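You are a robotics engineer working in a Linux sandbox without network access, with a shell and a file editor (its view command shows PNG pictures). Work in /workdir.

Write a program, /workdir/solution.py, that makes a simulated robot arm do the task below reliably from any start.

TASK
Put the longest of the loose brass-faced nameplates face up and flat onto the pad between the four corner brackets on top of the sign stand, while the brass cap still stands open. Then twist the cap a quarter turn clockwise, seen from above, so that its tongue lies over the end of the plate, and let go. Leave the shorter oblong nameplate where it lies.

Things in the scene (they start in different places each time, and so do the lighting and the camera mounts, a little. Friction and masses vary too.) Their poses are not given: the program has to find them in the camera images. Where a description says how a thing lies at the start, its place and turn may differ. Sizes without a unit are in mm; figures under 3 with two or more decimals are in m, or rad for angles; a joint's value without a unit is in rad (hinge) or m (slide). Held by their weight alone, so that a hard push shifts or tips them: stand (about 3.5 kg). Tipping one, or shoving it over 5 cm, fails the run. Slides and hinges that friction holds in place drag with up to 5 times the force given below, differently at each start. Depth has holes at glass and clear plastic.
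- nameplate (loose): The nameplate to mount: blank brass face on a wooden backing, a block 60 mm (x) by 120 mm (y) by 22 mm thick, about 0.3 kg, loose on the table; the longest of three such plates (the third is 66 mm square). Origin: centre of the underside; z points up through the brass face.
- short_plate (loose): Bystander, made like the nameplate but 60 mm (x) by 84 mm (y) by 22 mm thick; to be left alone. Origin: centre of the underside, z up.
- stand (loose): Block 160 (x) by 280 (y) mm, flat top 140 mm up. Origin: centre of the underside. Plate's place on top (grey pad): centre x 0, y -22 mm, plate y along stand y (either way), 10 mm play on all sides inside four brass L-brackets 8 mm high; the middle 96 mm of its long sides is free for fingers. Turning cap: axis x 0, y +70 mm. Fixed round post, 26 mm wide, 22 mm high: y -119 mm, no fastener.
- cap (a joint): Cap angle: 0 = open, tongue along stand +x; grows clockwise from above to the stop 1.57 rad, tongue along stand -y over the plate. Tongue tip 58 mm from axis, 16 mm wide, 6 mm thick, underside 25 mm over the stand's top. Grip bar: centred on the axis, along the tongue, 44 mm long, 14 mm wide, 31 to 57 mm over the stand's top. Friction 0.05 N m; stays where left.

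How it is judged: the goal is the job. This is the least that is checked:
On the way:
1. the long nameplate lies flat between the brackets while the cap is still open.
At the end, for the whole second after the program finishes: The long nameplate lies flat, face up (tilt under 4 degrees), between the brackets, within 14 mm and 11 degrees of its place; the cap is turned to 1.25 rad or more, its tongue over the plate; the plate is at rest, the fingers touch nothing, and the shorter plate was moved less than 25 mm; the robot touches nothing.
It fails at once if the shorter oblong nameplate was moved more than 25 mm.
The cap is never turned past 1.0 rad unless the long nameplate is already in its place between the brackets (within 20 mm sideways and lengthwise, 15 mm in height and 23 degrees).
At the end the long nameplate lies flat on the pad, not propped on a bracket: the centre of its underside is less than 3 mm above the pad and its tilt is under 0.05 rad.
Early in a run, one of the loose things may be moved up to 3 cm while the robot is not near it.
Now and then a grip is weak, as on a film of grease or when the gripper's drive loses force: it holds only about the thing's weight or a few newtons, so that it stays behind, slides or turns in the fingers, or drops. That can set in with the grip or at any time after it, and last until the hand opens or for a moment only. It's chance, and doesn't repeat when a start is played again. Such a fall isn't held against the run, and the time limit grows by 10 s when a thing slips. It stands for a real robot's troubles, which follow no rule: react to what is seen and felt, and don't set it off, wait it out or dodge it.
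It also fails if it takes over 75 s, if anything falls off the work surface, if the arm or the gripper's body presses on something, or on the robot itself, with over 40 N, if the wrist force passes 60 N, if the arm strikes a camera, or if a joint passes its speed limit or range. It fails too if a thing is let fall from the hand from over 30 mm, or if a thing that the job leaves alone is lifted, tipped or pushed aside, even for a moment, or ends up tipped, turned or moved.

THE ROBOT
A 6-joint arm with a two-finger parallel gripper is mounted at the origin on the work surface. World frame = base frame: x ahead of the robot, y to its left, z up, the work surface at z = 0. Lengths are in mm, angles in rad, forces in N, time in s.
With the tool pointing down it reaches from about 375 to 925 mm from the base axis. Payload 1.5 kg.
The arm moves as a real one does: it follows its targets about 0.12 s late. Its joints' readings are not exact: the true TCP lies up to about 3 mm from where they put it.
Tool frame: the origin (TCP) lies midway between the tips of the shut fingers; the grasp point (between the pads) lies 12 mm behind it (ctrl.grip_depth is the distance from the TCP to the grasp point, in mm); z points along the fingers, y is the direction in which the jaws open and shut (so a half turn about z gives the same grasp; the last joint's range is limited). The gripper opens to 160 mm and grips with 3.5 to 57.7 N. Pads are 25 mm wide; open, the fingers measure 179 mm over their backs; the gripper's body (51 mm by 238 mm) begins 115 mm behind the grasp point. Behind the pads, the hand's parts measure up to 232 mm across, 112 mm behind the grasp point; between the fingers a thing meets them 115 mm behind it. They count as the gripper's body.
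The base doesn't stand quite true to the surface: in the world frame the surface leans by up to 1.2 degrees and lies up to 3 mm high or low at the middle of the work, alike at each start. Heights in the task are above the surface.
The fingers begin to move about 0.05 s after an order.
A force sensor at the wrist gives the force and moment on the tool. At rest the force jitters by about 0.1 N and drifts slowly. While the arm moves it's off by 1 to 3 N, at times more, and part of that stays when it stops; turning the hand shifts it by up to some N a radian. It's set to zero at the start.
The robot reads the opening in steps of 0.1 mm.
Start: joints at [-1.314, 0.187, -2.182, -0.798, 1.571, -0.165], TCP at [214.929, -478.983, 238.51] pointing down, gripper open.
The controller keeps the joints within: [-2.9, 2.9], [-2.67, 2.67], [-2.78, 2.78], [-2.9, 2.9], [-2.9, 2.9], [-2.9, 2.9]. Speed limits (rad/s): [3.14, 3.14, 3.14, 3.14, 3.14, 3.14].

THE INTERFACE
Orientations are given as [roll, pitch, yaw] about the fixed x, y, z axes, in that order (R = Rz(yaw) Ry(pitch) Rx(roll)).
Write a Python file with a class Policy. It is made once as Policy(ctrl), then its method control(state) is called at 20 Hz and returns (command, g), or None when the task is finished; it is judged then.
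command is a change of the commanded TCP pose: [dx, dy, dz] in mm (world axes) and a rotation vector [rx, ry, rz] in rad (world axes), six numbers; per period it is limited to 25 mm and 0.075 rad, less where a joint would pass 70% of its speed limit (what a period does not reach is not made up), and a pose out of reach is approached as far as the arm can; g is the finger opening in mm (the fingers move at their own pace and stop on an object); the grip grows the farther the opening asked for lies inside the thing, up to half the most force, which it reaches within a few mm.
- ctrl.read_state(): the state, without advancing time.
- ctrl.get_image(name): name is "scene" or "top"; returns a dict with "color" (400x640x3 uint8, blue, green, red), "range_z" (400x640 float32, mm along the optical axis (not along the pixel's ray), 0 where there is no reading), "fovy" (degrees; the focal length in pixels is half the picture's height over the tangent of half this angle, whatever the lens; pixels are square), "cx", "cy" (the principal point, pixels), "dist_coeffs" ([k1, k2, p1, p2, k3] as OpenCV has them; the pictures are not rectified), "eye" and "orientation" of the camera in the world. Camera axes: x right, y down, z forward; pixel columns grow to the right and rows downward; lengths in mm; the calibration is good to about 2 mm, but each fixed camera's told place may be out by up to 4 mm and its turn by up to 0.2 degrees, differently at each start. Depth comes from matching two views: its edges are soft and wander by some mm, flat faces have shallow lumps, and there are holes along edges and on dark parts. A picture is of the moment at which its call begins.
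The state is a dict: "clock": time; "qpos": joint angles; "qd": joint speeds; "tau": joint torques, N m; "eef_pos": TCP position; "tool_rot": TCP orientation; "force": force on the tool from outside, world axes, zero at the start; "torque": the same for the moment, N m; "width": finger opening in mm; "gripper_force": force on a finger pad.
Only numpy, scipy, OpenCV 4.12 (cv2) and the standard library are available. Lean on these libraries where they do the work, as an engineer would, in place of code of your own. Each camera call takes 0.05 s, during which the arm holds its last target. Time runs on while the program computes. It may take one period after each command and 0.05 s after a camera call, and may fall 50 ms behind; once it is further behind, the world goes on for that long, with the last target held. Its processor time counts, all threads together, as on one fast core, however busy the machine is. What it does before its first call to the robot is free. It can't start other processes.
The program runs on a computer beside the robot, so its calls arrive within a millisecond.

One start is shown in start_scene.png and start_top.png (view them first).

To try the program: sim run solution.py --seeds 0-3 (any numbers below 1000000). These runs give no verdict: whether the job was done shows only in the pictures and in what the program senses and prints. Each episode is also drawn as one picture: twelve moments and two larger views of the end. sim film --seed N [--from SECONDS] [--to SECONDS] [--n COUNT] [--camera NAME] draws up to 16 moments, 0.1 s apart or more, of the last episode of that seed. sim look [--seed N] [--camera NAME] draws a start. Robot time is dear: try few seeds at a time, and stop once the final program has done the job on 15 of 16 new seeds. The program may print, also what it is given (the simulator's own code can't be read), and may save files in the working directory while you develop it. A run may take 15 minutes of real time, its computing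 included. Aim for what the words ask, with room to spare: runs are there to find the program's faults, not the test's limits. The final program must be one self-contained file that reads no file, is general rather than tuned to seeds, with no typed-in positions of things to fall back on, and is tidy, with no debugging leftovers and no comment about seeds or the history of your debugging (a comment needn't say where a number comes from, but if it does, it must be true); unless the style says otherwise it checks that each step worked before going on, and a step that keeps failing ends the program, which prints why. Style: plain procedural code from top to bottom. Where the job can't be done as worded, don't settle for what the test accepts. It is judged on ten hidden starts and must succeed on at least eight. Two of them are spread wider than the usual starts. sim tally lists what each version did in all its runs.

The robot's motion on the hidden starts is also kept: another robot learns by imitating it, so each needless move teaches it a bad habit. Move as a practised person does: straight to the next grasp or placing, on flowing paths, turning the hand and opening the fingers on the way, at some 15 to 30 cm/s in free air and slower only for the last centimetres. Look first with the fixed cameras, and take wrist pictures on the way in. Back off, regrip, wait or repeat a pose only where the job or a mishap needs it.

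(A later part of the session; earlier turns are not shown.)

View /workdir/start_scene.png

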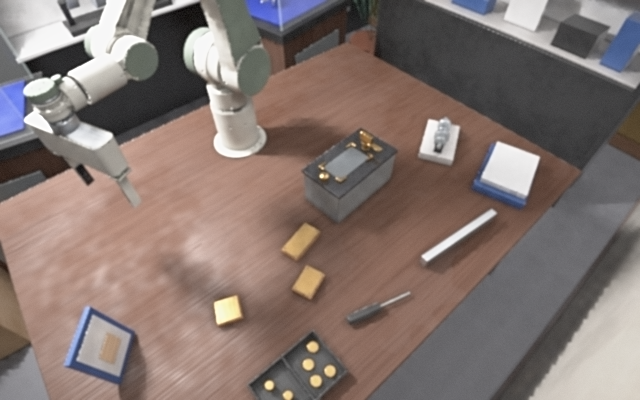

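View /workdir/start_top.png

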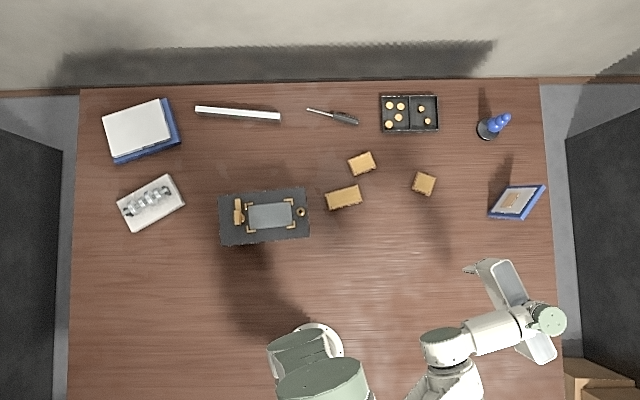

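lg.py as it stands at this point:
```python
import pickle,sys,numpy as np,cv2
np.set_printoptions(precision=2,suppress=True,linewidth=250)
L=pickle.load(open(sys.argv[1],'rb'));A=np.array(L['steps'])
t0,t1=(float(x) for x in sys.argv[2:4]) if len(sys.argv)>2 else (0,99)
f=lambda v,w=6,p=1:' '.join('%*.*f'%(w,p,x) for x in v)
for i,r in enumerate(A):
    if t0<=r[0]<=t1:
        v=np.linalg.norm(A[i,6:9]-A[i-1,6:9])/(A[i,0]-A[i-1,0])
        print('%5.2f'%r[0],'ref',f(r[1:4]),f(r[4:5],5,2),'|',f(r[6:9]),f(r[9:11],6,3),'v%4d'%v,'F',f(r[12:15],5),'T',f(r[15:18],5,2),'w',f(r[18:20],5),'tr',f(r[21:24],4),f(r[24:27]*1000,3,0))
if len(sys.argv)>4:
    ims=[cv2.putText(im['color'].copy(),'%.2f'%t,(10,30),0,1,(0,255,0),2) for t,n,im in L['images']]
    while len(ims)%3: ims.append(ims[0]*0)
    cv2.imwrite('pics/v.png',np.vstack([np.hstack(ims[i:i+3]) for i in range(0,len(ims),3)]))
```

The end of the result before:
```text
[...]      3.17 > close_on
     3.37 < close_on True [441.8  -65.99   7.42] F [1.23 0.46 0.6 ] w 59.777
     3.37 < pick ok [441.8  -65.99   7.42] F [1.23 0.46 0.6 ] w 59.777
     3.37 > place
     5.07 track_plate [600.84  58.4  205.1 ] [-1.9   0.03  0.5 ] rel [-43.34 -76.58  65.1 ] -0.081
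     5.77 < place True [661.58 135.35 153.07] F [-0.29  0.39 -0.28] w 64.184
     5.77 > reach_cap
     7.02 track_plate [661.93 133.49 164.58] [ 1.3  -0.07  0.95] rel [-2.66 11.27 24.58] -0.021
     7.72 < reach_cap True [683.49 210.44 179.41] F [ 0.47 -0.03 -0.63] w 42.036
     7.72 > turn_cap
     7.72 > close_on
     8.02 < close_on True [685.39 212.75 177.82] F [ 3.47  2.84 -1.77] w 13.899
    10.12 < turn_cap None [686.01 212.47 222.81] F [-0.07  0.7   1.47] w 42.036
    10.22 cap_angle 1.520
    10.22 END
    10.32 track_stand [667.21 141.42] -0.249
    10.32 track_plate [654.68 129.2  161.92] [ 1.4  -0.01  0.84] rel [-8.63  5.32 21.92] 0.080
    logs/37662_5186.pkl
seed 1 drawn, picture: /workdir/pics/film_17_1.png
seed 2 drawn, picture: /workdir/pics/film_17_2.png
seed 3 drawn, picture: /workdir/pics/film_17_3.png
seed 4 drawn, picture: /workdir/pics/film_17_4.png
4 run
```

```bash
cd /workdir; python3 lg.py logs/37662_5186.pkl 3.2 6.3 1 | cut -c1-150; echo; python3 lg.py logs/37596_3903.pkl 5.0 6.5 | cut -c1-150;echo; python3 lg.py logs/37596_3903.pkl 1.7 3.0 | cut -c1-150
```

View /workdir/pics/film_17_4.png

```text
 3.22 ref  440.5  -65.2    6.3 -1.62 |  441.8  -66.0    7.2 -1.623 -0.000 v  17 F   0.6   0.7   0.4 T  0.02 -0.03  0.01 w  66.0   0.0 tr  0.0 -0.6  0.
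 3.27 ref  440.5  -65.2    6.3 -1.62 |  442.1  -66.0    7.4 -1.623 -0.001 v   6 F   0.7   0.5   0.7 T  0.03 -0.02 -0.01 w  59.8  28.9 tr  0.0 -0.6  0.
 3.32 ref  440.5  -65.2    6.3 -1.62 |  442.0  -66.0    7.4 -1.623 -0.001 v   1 F   1.1   0.3   0.1 T  0.00 -0.12  0.00 w  59.8  28.8 tr  0.0 -0.6  0.
 3.37 ref  440.5  -65.2    7.2 -1.62 |  441.8  -66.0    7.4 -1.623 -0.001 v   4 F   1.2   0.5   0.6 T -0.03 -0.13 -0.01 w  59.8  28.8 tr -0.1 -0.6  0.
 3.42 ref  440.5  -65.2    9.8 -1.62 |  441.6  -65.9    7.4 -1.623 -0.001 v   3 F   1.1   0.2   0.5 T -0.03 -0.16 -0.02 w  59.8  28.8 tr -0.1 -0.5  0.
 3.47 ref  440.5  -65.2   14.3 -1.62 |  441.4  -65.8    7.4 -1.623 -0.000 v   5 F   1.3   0.2  -1.3 T -0.01 -0.20  0.00 w  59.8  28.8 tr -0.1 -0.5  0.
 3.52 ref  440.5  -65.2   20.6 -1.62 |  440.3  -65.5    7.6 -1.624  0.000 v  23 F   0.1   0.5  -3.2 T  0.00 -0.03 -0.02 w  59.8  28.8 tr -0.1 -0.5  0.
 3.57 ref  440.5  -65.2   28.6 -1.62 |  439.0  -65.1    9.0 -1.624  0.001 v  39 F   0.3   0.6  -4.0 T  0.04  0.03 -0.01 w  59.8  28.8 tr -0.1 -0.5  0.
 3.62 ref  440.5  -65.2   38.4 -1.62 |  438.5  -64.9   12.8 -1.624  0.002 v  75 F   0.1   1.1  -4.2 T  0.04  0.01 -0.01 w  59.8  28.8 tr -0.1 -0.5  0.
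 3.67 ref  440.5  -65.2   50.0 -1.62 |  438.5  -64.8   18.6 -1.624  0.002 v 116 F  -0.3   0.4  -4.2 T  0.01 -0.04  0.00 w  59.8  28.8 tr -0.1 -0.5  0.
 3.72 ref  440.5  -65.2   63.3 -1.62 |  438.4  -64.8   26.2 -1.624  0.002 v 151 F   0.7   0.6  -3.3 T  0.04 -0.02  0.00 w  59.8  28.8 tr -0.1 -0.5  0.
 3.77 ref  440.5  -65.2   77.0 -1.62 |  438.2  -64.7   35.5 -1.624  0.002 v 186 F   0.3   0.8  -3.9 T  0.03 -0.03 -0.00 w  59.8  28.8 tr -0.0 -0.5  0.
 3.82 ref  440.5  -65.2   90.6 -1.62 |  438.1  -64.6   46.6 -1.624  0.002 v 222 F  -0.2   0.6  -3.5 T  0.01 -0.01 -0.00 w  59.8  28.8 tr -0.0 -0.5  0.
 3.87 ref  440.8  -64.9  104.2 -1.62 |  438.2  -64.6   59.5 -1.624  0.002 v 256 F  -0.2   0.6  -3.5 T  0.03 -0.01 -0.01 w  59.8  28.8 tr -0.0 -0.5  0.
 3.92 ref  442.0  -64.0  117.8 -1.63 |  438.3  -64.5   73.4 -1.624  0.002 v 277 F  -0.2   0.6  -2.9 T  0.03 -0.08 -0.01 w  59.8  28.8 tr -0.0 -0.5  0.
 3.97 ref  444.1  -62.1  131.1 -1.63 |  438.0  -64.3   87.2 -1.623  0.002 v 276 F  -0.3  -0.3  -3.2 T  0.02  0.00  0.01 w  59.8  28.8 tr -0.0 -0.5  0.
 4.02 ref  447.6  -59.3  144.0 -1.63 |  438.1  -64.3  100.9 -1.625  0.001 v 274 F  -0.1   0.1  -3.2 T  0.01  0.04 -0.01 w  59.8  28.8 tr  0.0 -0.6  0.
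 4.07 ref  452.4  -55.2  156.0 -1.63 |  438.9  -63.8  114.6 -1.627  0.000 v 274 F  -1.2  -0.2  -3.5 T -0.09  0.07  0.01 w  59.8  28.8 tr  0.0 -0.6  0.
 4.12 ref  458.5  -50.0  166.3 -1.64 |  440.8  -62.1  128.0 -1.629  0.000 v 273 F  -0.5   0.0  -3.3 T -0.02  0.06 -0.02 w  59.8  28.8 tr  0.0 -0.6  0.
 4.17 ref  465.9  -43.8  174.9 -1.65 |  444.0  -59.6  141.0 -1.633 -0.000 v 272 F  -1.4  -1.9  -2.0 T -0.08  0.11  0.01 w  59.8  28.8 tr  0.1 -0.6  0.
 4.22 ref  474.5  -36.4  181.9 -1.65 |  448.7  -55.9  153.4 -1.637 -0.001 v 274 F  -0.2  -0.4  -1.8 T -0.05  0.09 -0.00 w  59.8  28.8 tr  0.1 -0.6  0.
 4.27 ref  484.1  -28.3  187.0 -1.66 |  454.9  -51.2  164.5 -1.642 -0.001 v 270 F  -1.0  -0.4  -2.6 T -0.07  0.10  0.00 w  59.8  28.8 tr  0.1 -0.6  0.
 4.32 ref  494.1  -19.9  190.4 -1.67 |  462.1  -45.4  173.8 -1.649 -0.002 v 263 F  -0.7  -0.7  -2.5 T -0.05  0.08 -0.01 w  59.8  28.8 tr  0.1 -0.6  0.
 4.37 ref  504.3  -11.3  192.4 -1.68 |  470.4  -38.5  181.2 -1.656 -0.002 v 261 F  -0.7   0.3  -2.0 T -0.02  0.07 -0.00 w  59.8  28.8 tr  0.1 -0.6  0.
 4.42 ref  514.6   -2.5  193.1 -1.69 |  479.5  -30.8  186.8 -1.663 -0.002 v 264 F  -0.2  -0.1  -0.9 T -0.01  0.02 -0.01 w  59.8  28.8 tr  0.1 -0.5  0.
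 4.47 ref  524.9    6.2  193.2 -1.70 |  489.2  -22.5  190.7 -1.672 -0.001 v 265 F  -0.5   0.4  -1.9 T -0.00  0.03 -0.01 w  59.8  28.8 tr  0.1 -0.5  0.
 4.52 ref  535.2   14.9  193.2 -1.71 |  499.3  -13.9  193.1 -1.680 -0.001 v 269 F  -0.2   1.0  -1.4 T  0.03  0.00  0.00 w  59.8  28.8 tr  0.1 -0.5  0.
 4.57 ref  545.6   23.7  193.2 -1.72 |  509.2   -5.3  193.8 -1.689 -0.001 v 264 F  -0.0   1.5  -2.1 T  0.02 -0.00 -0.01 w  59.8  28.8 tr  0.2 -0.5  0.
 4.62 ref  555.9   32.4  193.2 -1.73 |  519.0    3.5  193.5 -1.698 -0.001 v 261 F   0.2   0.7  -2.7 T  0.02  0.01  0.00 w  59.8  28.8 tr  0.2 -0.5  0.
 4.67 ref  566.2   41.1  193.2 -1.74 |  528.7   12.3  192.7 -1.707 -0.001 v 262 F   0.4   1.0  -3.0 T  0.04  0.01 -0.00 w  59.8  28.8 tr  0.2 -0.5  0.
 4.72 ref  576.5   49.8  193.2 -1.74 |  538.6   21.0  192.1 -1.716 -0.001 v 264 F   0.3   0.3  -3.3 T  0.01 -0.00  0.01 w  59.8  28.8 tr  0.2 -0.5  0.
 4.77 ref  586.9   58.6  193.2 -1.75 |  548.8   29.6  191.7 -1.725 -0.001 v 267 F   0.5  -0.4  -2.1 T  0.02 -0.01 -0.00 w  59.8  28.8 tr  0.2 -0.5  0.
 4.82 ref  597.2   67.3  193.2 -1.76 |  559.1   38.3  191.5 -1.734 -0.001 v 269 F   0.4   0.3  -1.5 T  0.02 -0.02 -0.00 w  59.8  28.8 tr  0.3 -0.5  0.
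 4.87 ref  607.5   76.0  193.2 -1.77 |  569.4   47.0  191.4 -1.743 -0.001 v 269 F   0.8   1.6  -1.5 T  0.03 -0.02 -0.01 w  59.8  28.8 tr  0.3 -0.5  0.
 4.92 ref  617.8   84.8  193.2 -1.78 |  579.7   55.6  191.2 -1.752 -0.002 v 269 F   0.2   1.2  -2.1 T  0.02 -0.04 -0.00 w  59.8  28.8 tr  0.3 -0.5  0.
 4.97 ref  632.7   97.3  193.2 -1.79 |  590.0   64.3  191.0 -1.761 -0.002 v 269 F  -0.6   1.0  -2.7 T  0.02 -0.01 -0.01 w  59.8  28.8 tr  0.3 -0.5  0.
 5.07 ref  640.4  105.5  191.9 -1.80 |  611.2   81.9  190.5 -1.782 -0.004 v 275 F  -1.4   0.3  -3.7 T -0.16  0.13 -0.02 w  59.8  28.8 tr  0.4 -0.5  0.
 5.12 ref  646.7  113.8  189.5 -1.81 |  622.5   92.0  190.7 -1.786  0.001 v 304 F   5.1   4.2  -3.0 T  0.47 -0.59 -0.00 w  59.8  28.8 tr  0.4 -0.5  0.
 5.17 ref  652.2  121.8  185.1 -1.81 |  629.0   97.2  190.8 -1.793 -0.002 v 165 F  -0.5   0.2  -2.1 T -0.07  0.08  0.00 w  59.8  28.8 tr  0.5 -0.4  0.
 5.22 ref  656.4  128.3  179.5 -1.82 |  635.3  102.7  189.7 -1.801 -0.003 v 168 F   1.5  -1.2  -1.9 T -0.17 -0.12 -0.01 w  59.8  28.8 tr  0.5 -0.4  0.
 5.27 ref  659.3  133.0  172.9 -1.82 |  641.1  110.5  187.3 -1.806 -0.003 v 200 F   0.3  -0.1  -1.8 T -0.02  0.03  0.00 w  59.8  28.8 tr  0.5 -0.4  0.
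 5.32 ref  660.9  135.5  166.1 -1.82 |  647.0  118.7  184.1 -1.810 -0.001 v 213 F   1.3   1.6  -0.6 T  0.13 -0.16  0.01 w  59.8  28.8 tr  0.6 -0.4  0.
 5.37 ref  661.6  136.2  160.4 -1.82 |  651.5  125.4  178.9 -1.813 -0.002 v 190 F   0.2   1.9  -1.2 T  0.14 -0.12 -0.01 w  59.8  28.8 tr  0.7 -0.4  0.
 5.42 ref  661.9  136.4  156.3 -1.82 |  654.4  130.7  172.2 -1.815 -0.002 v 180 F   1.0   2.2  -2.2 T  0.19 -0.15 -0.01 w  59.8  28.8 tr  0.7 -0.4  0.
 5.47 ref  661.9  136.5  153.9 -1.82 |  655.5  134.0  164.8 -1.816 -0.003 v 163 F   0.4   1.9  -3.0 T  0.21 -0.08 -0.00 w  59.8  28.8 tr  0.7 -0.4  0.
 5.52 ref  661.9  136.5  152.6 -1.82 |  655.7  135.2  157.9 -1.818 -0.004 v 140 F   0.3   1.8  -4.4 T  0.14 -0.02 -0.01 w  59.8  28.8 tr  0.7 -0.4  0.
 5.57 ref  661.9  136.5  151.5 -1.82 |  656.4  135.4  153.2 -1.818 -0.004 v  93 F  -1.6   0.2   0.5 T  0.21  0.39  0.08 w  59.8  28.9 tr  0.7 -0.4  0.
 5.62 ref  661.9  136.5  152.6 -1.82 |  658.9  135.6  152.6 -1.820 -0.001 v  51 F  -0.6   0.5   2.6 T  0.35  0.27  0.08 w  59.8  28.9 tr  0.7 -0.4  0.
 5.67 ref  661.9  136.5  152.6 -1.82 |  660.8  135.8  153.0 -1.819 -0.000 v  39 F  -0.9   0.2   2.9 T  0.20  0.41  0.14 w  59.8  28.9 tr  0.7 -0.4  0.
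 5.72 ref  661.9  136.5  152.6 -1.82 |  661.3  136.0  152.8 -1.820  0.001 v  10 F  -0.8   0.5   2.0 T  0.31  0.26  0.04 w  59.8  28.9 tr  0.7 -0.4  0.
 5.77 ref  661.9  136.5  153.6 -1.82 |  661.6  135.4  153.1 -1.821 -0.001 v  14 F  -0.3   0.4  -0.3 T  0.01  0.02 -0.00 w  64.2   0.0 tr  0.7 -0.3  0.
 5.82 ref  661.9  136.5  156.1 -1.82 |  662.1  135.4  153.6 -1.821 -0.001 v  14 F   0.1   0.2   0.3 T  0.01 -0.03  0.00 w  71.3   0.0 tr  0.7 -0.2  0.
 5.87 ref  661.9  136.5  160.5 -1.82 |  662.4  135.6  153.8 -1.821 -0.001 v   8 F   0.3   0.5  -0.2 T  0.04  0.00 -0.01 w  74.4   0.0 tr  0.7 -0.2  0.
 5.92 ref  661.9  136.5  166.6 -1.82 |  662.2  135.4  154.1 -1.821 -0.001 v   7 F   0.2   0.4  -0.8 T  0.04 -0.03 -0.01 w  75.4   0.0 tr  0.7 -0.2  0.
 5.97 ref  661.9  136.5  174.4 -1.82 |  661.4  135.3  155.3 -1.821 -0.002 v  29 F   0.2   0.1  -1.8 T  0.01 -0.01 -0.01 w  75.8   0.0 tr  0.7 -0.2  0.
 6.02 ref  661.9  136.5  184.0 -1.82 |  660.9  135.5  158.7 -1.821 -0.002 v  67 F   0.2   0.8  -1.4 T  0.05 -0.01  0.00 w  75.9   0.0 tr  0.7 -0.2  0.
 6.07 ref  662.1  136.9  193.8 -1.81 |  661.0  135.6  164.5 -1.821 -0.002 v 116 F   0.3   0.6  -1.8 T  0.03 -0.00  0.00 w  75.9   0.0 tr  0.7 -0.2  0.
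 6.12 ref  662.3  137.8  201.6 -1.80 |  661.5  135.6  172.6 -1.821 -0.002 v 161 F  -0.1   0.4  -1.6 T  0.04 -0.01 -0.01 w  75.9   0.0 tr  0.7 -0.2  0.
 6.17 ref  662.7  139.2  207.5 -1.77 |  662.0  135.7  182.2 -1.818 -0.001 v 192 F  -0.1   0.5  -1.4 T  0.01 -0.00 -0.00 w  76.0   0.0 tr  0.7 -0.2  0.
 6.22 ref  663.3  141.0  211.7 -1.74 |  663.0  136.2  192.6 -1.809 -0.000 v 209 F   0.4   0.7   0.2 T  0.02 -0.00  0.00 w  71.6   0.0 tr  0.7 -0.1  0.
 6.27 ref  664.0  143.4  214.3 -1.70 |  664.4  137.2  202.4 -1.794  0.001 v 198 F  -0.1  -0.0   0.8 T -0.01 -0.00 -0.02 w  63.5   0.0 tr  0.7 -0.1  0.

 5.04 ref  620.4  104.5  193.5 -1.41 |  596.7   67.0  192.5 -1.465  0.000 v 259 F  -0.8   0.3  -2.5 T  0.02  0.00  0.01 w  59.8  28.8 tr  0.6 -0.5  0.
 5.09 ref  629.7  121.6  193.5 -1.38 |  602.9   78.3  192.4 -1.447  0.000 v 259 F  -0.5   0.2  -2.3 T  0.02 -0.01 -0.00 w  59.8  28.8 tr  0.7 -0.5  0.
 5.19 ref  635.6  132.4  192.4 -1.36 |  615.7  101.5  192.0 -1.409 -0.001 v 264 F  -0.8  -2.1  -2.2 T -0.23  0.10 -0.00 w  59.8  28.8 tr  0.7 -0.5  0.
 5.24 ref  640.7  141.9  189.7 -1.35 |  622.7  115.1  192.2 -1.389  0.004 v 305 F   3.3   5.4  -3.4 T  0.58 -0.37  0.01 w  59.8  28.8 tr  0.7 -0.5  0.
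 5.29 ref  644.7  149.5  185.5 -1.33 |  626.7  122.8  192.2 -1.377  0.002 v 174 F  -2.1   0.1  -2.1 T  0.06  0.17 -0.00 w  59.8  28.8 tr  0.7 -0.5  0.
 5.34 ref  647.9  155.4  179.8 -1.32 |  631.8  129.3  191.4 -1.365 -0.001 v 164 F   0.1  -2.6  -1.8 T -0.22 -0.08 -0.00 w  59.8  28.8 tr  0.8 -0.5  0.
 5.39 ref  650.2  159.7  172.7 -1.32 |  636.5  138.7  189.3 -1.351  0.000 v 214 F  -0.7   0.3  -2.6 T  0.08  0.02  0.00 w  59.8  28.8 tr  0.8 -0.5  0.
 5.44 ref  651.5  162.1  165.2 -1.31 |  641.0  147.4  185.9 -1.337  0.002 v 207 F   0.9   2.1  -1.4 T  0.26 -0.08 -0.00 w  59.8  28.8 tr  0.8 -0.5  0.
 5.49 ref  652.1  163.3  159.0 -1.31 |  644.5  153.4  180.6 -1.327  0.001 v 174 F   0.8   0.9  -1.5 T  0.09 -0.08  0.00 w  59.8  28.8 tr  0.9 -0.4  0.
 5.54 ref  652.3  163.6  154.4 -1.31 |  646.7  158.1  173.6 -1.320  0.001 v 174 F   1.7   1.2  -1.4 T  0.15 -0.13 -0.01 w  59.8  28.8 tr  0.9 -0.4  0.
 5.59 ref  652.4  163.7  151.6 -1.31 |  647.5  161.2  165.6 -1.315  0.002 v 171 F   0.6   2.0  -3.0 T  0.16 -0.09  0.00 w  59.8  28.8 tr  0.9 -0.4  0.
 5.64 ref  652.4  163.7  150.3 -1.31 |  647.4  162.5  158.0 -1.313  0.002 v 154 F   0.1   1.0  -4.6 T  0.10  0.04 -0.00 w  59.8  28.8 tr  0.9 -0.4  0.
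 5.69 ref  652.4  163.7  149.2 -1.31 |  648.0  162.8  152.6 -1.312  0.002 v 108 F  -0.3   0.4  -4.9 T  0.08 -0.02  0.01 w  59.8  28.8 tr  0.9 -0.4  0.
 5.74 ref  652.4  163.7  148.1 -1.31 |  649.2  162.6  150.0 -1.312  0.001 v  57 F  -0.3   0.1  -3.9 T -0.01 -0.01 -0.01 w  59.8  28.8 tr  0.9 -0.4  0.
 5.79 ref  652.4  163.7  147.0 -1.31 |  650.6  162.7  149.4 -1.312  0.001 v  30 F   0.2  -0.2  -3.2 T -0.02 -0.05  0.00 w  59.8  28.8 tr  0.9 -0.4  0.
 5.84 ref  652.4  163.7  145.9 -1.31 |  651.6  163.1  149.4 -1.312  0.000 v  22 F   0.1   0.2  -2.4 T  0.06 -0.02  0.00 w  59.8  28.8 tr  0.9 -0.4  0.
 5.89 ref  652.4  163.7  144.8 -1.31 |  652.4  163.2  149.3 -1.312  0.000 v  15 F  -0.3   0.5  -2.5 T  0.05 -0.01 -0.01 w  59.8  28.8 tr  0.9 -0.4  0.
 5.94 ref  652.4  163.7  143.7 -1.31 |  652.9  163.0  148.7 -1.312 -0.000 v  15 F  -0.3   0.1  -2.3 T  0.00 -0.02 -0.01 w  59.8  28.8 tr  0.9 -0.4  0.
 5.99 ref  652.4  163.7  142.6 -1.31 |  653.2  163.1  147.8 -1.312 -0.000 v  19 F  -0.8  -0.1  -2.5 T -0.00 -0.00 -0.02 w  59.8  28.8 tr  0.9 -0.4  0.
 6.04 ref  652.4  163.7  141.5 -1.31 |  653.4  163.3  146.7 -1.312 -0.000 v  21 F  -0.1   0.1  -2.4 T  0.04  0.02  0.00 w  59.8  28.8 tr  0.9 -0.4  0.
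 6.09 ref  652.4  163.7  140.4 -1.31 |  653.7  163.2  145.6 -1.312 -0.000 v  22 F   0.2   0.4  -2.5 T  0.03  0.01  0.01 w  59.8  28.8 tr  0.9 -0.4  0.
 6.14 ref  652.4  163.7  145.6 -1.31 |  654.8  163.2  145.6 -1.312 -0.001 v  21 F  -2.3  -0.0   5.1 T -0.10  0.75 -0.02 w  59.8  28.8 tr  0.9 -0.4  0.
 6.19 ref  652.4  163.7  145.6 -1.31 |  655.8  163.4  145.7 -1.312 -0.001 v  21 F  -2.8   0.0   9.4 T -0.14  1.04 -0.01 w  59.8  28.8 tr  0.9 -0.4  0.
 6.24 ref  652.4  163.7  145.6 -1.31 |  655.9  163.4  145.8 -1.312 -0.001 v   2 F   1.8   0.6   3.6 T  0.07 -0.31  0.01 w  59.8  28.8 tr  0.9 -0.4  0.
 6.29 ref  652.4  163.7  146.6 -1.31 |  654.0  163.1  145.1 -1.312 -0.001 v  40 F  -0.6  -0.2  -0.5 T -0.03  0.05  0.01 w  64.2   0.0 tr  0.8 -0.4  0.
 6.34 ref  652.4  163.7  149.2 -1.31 |  653.2  163.3  145.3 -1.312 -0.000 v  17 F  -0.8   0.4  -0.9 T  0.03  0.05  0.00 w  71.3   0.0 tr  0.8 -0.4  0.
 6.39 ref  652.4  163.7  153.7 -1.31 |  653.6  163.3  146.5 -1.312 -0.000 v  24 F   0.0   0.4   0.6 T  0.04 -0.03  0.01 w  74.4   0.0 tr  0.7 -0.4  0.
 6.44 ref  652.4  163.7  159.9 -1.31 |  653.1  163.0  147.1 -1.312 -0.000 v  16 F   0.4   0.1  -0.3 T  0.00 -0.02  0.01 w  75.4   0.0 tr  0.7 -0.4  0.
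 6.49 ref  652.4  163.7  167.9 -1.31 |  651.9  162.9  148.2 -1.312  0.000 v  33 F   0.1  -0.2  -1.8 T -0.01  0.02  0.01 w  75.8   0.0 tr  0.7 -0.3  0.

 1.74 ref  424.6 -241.5  140.6 -1.86 |  402.5 -267.7  163.1 -1.788 -0.000 v 244 F  -1.0   0.2   0.0 T  0.03 -0.02 -0.00 w  88.0   0.0 tr  0.3 -0.8  0.
 1.79 ref  430.2 -235.4  130.8 -1.88 |  410.4 -259.7  158.4 -1.813 -0.001 v 244 F  -1.2   1.0   1.2 T  0.04 -0.02 -0.00 w  88.0   0.0 tr  0.3 -0.8  0.
 1.84 ref  434.7 -230.3  119.7 -1.90 |  417.8 -252.1  152.1 -1.836 -0.001 v 246 F   0.0   0.8   2.1 T  0.06 -0.03 -0.01 w  88.0   0.0 tr  0.3 -0.8  0.
 1.89 ref  439.4 -225.1  101.2 -1.91 |  424.5 -245.0  144.3 -1.857 -0.001 v 250 F  -0.3   0.4   1.7 T  0.07 -0.04 -0.01 w  88.0   0.0 tr  0.3 -0.8  0.
 1.99 ref  441.3 -223.0   87.7 -1.92 |  436.5 -233.8  124.0 -1.892 -0.003 v 261 F  -0.2   0.5   3.3 T  0.03 -0.07 -0.00 w  88.0   0.0 tr  0.3 -0.8  0.
 2.04 ref  442.5 -221.6   74.1 -1.93 |  438.8 -228.1  109.4 -1.902  0.002 v 316 F   2.5   1.3  -2.9 T  0.13 -0.34  0.00 w  88.0   0.0 tr  0.3 -0.8  0.
 2.09 ref  442.8 -221.2   60.5 -1.93 |  438.0 -224.6   98.7 -1.911  0.002 v 225 F  -3.8   1.5  -2.4 T  0.15  0.35 -0.02 w  88.0   0.0 tr  0.3 -0.8  0.
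 2.14 ref  442.9 -221.2   48.4 -1.93 |  443.1 -224.4   90.8 -1.916  0.000 v 188 F   1.7   1.7   2.6 T  0.05 -0.21 -0.01 w  88.0   0.0 tr  0.3 -0.8  0.
 2.19 ref  442.9 -221.2   38.3 -1.93 |  444.8 -224.3   79.1 -1.921 -0.001 v 236 F   0.5   0.8   1.2 T -0.03 -0.03 -0.02 w  88.0   0.0 tr  0.2 -0.8  0.
 2.24 ref  442.9 -221.2   30.0 -1.93 |  444.8 -223.1   65.0 -1.923 -0.000 v 282 F   1.3   0.9  -0.7 T  0.06 -0.08 -0.00 w  88.0   0.0 tr  0.2 -0.8  0.
 2.29 ref  442.9 -221.2   23.5 -1.93 |  443.7 -222.2   51.5 -1.925  0.001 v 271 F   0.5   0.5  -0.4 T  0.01 -0.00 -0.02 w  88.0   0.0 tr  0.2 -0.7  0.
 2.34 ref  442.9 -221.2   18.8 -1.93 |  442.4 -221.4   39.7 -1.926  0.002 v 238 F  -0.7   0.6  -1.2 T  0.02  0.01 -0.01 w  88.0   0.0 tr  0.2 -0.7  0.
 2.39 ref  442.9 -221.2   15.6 -1.93 |  441.7 -220.8   30.1 -1.926  0.003 v 191 F  -0.4   0.6  -1.0 T  0.03  0.02  0.00 w  88.0   0.0 tr  0.3 -0.7  0.
 2.44 ref  442.9 -221.2   12.6 -1.93 |  441.6 -220.7   23.0 -1.927  0.003 v 142 F  -0.9   0.1  -1.2 T  0.00 -0.01 -0.02 w  88.0   0.0 tr  0.3 -0.8  0.
 2.49 ref  442.9 -221.2    9.5 -1.93 |  441.7 -220.9   17.9 -1.927  0.003 v 102 F  -0.6   0.5  -1.1 T  0.01 -0.01 -0.01 w  88.0   0.0 tr  0.4 -0.8  0.
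 2.54 ref  442.9 -221.2    6.9 -1.93 |  442.1 -221.1   14.5 -1.927  0.002 v  68 F  -0.7   0.5  -0.7 T  0.02  0.00 -0.00 w  88.0   0.0 tr  0.4 -0.8  0.
 2.59 ref  442.9 -221.2    5.9 -1.93 |  442.8 -221.7   12.2 -1.927  0.001 v  48 F  -0.5   0.5  -0.3 T  0.00 -0.01 -0.00 w  88.0   0.0 tr  0.4 -0.7  0.
 2.64 ref  442.9 -221.2    5.9 -1.93 |  443.4 -222.1   10.2 -1.927  0.001 v  42 F  -0.2   0.1   0.4 T -0.01 -0.01 -0.00 w  88.0   0.0 tr  0.4 -0.7  0.
 2.79 ref  442.9 -221.2    5.9 -1.93 |  443.2 -222.0    6.7 -1.927  0.000 v  23 F  -0.8   0.3  -0.5 T  0.04  0.01 -0.01 w  75.5   0.0 tr  0.4 -0.7  0.
 2.84 ref  442.9 -221.2    5.9 -1.93 |  443.8 -222.3    7.2 -1.927 -0.000 v  16 F  -0.4   0.1   0.2 T -0.01 -0.01 -0.01 w  66.0   0.0 tr  0.4 -0.7  0.
 2.89 ref  442.9 -221.2    5.9 -1.93 |  444.1 -222.4    7.4 -1.927 -0.000 v   8 F  -0.1  -0.1   0.5 T  0.02 -0.07 -0.04 w  59.8  28.8 tr  0.4 -0.7  0.
 2.94 ref  442.9 -221.2    5.9 -1.93 |  444.1 -222.4    7.4 -1.927 -0.000 v   0 F  -0.4   0.0   0.6 T  0.02 -0.05 -0.04 w  59.8  28.8 tr  0.4 -0.7  0.
 2.99 ref  442.9 -221.2    6.9 -1.93 |  444.1 -222.4    7.4 -1.927 -0.000 v   0 F  -0.3  -0.0   0.7 T  0.04 -0.03 -0.04 w  59.8  28.8 tr  0.3 -0.6  0.
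```

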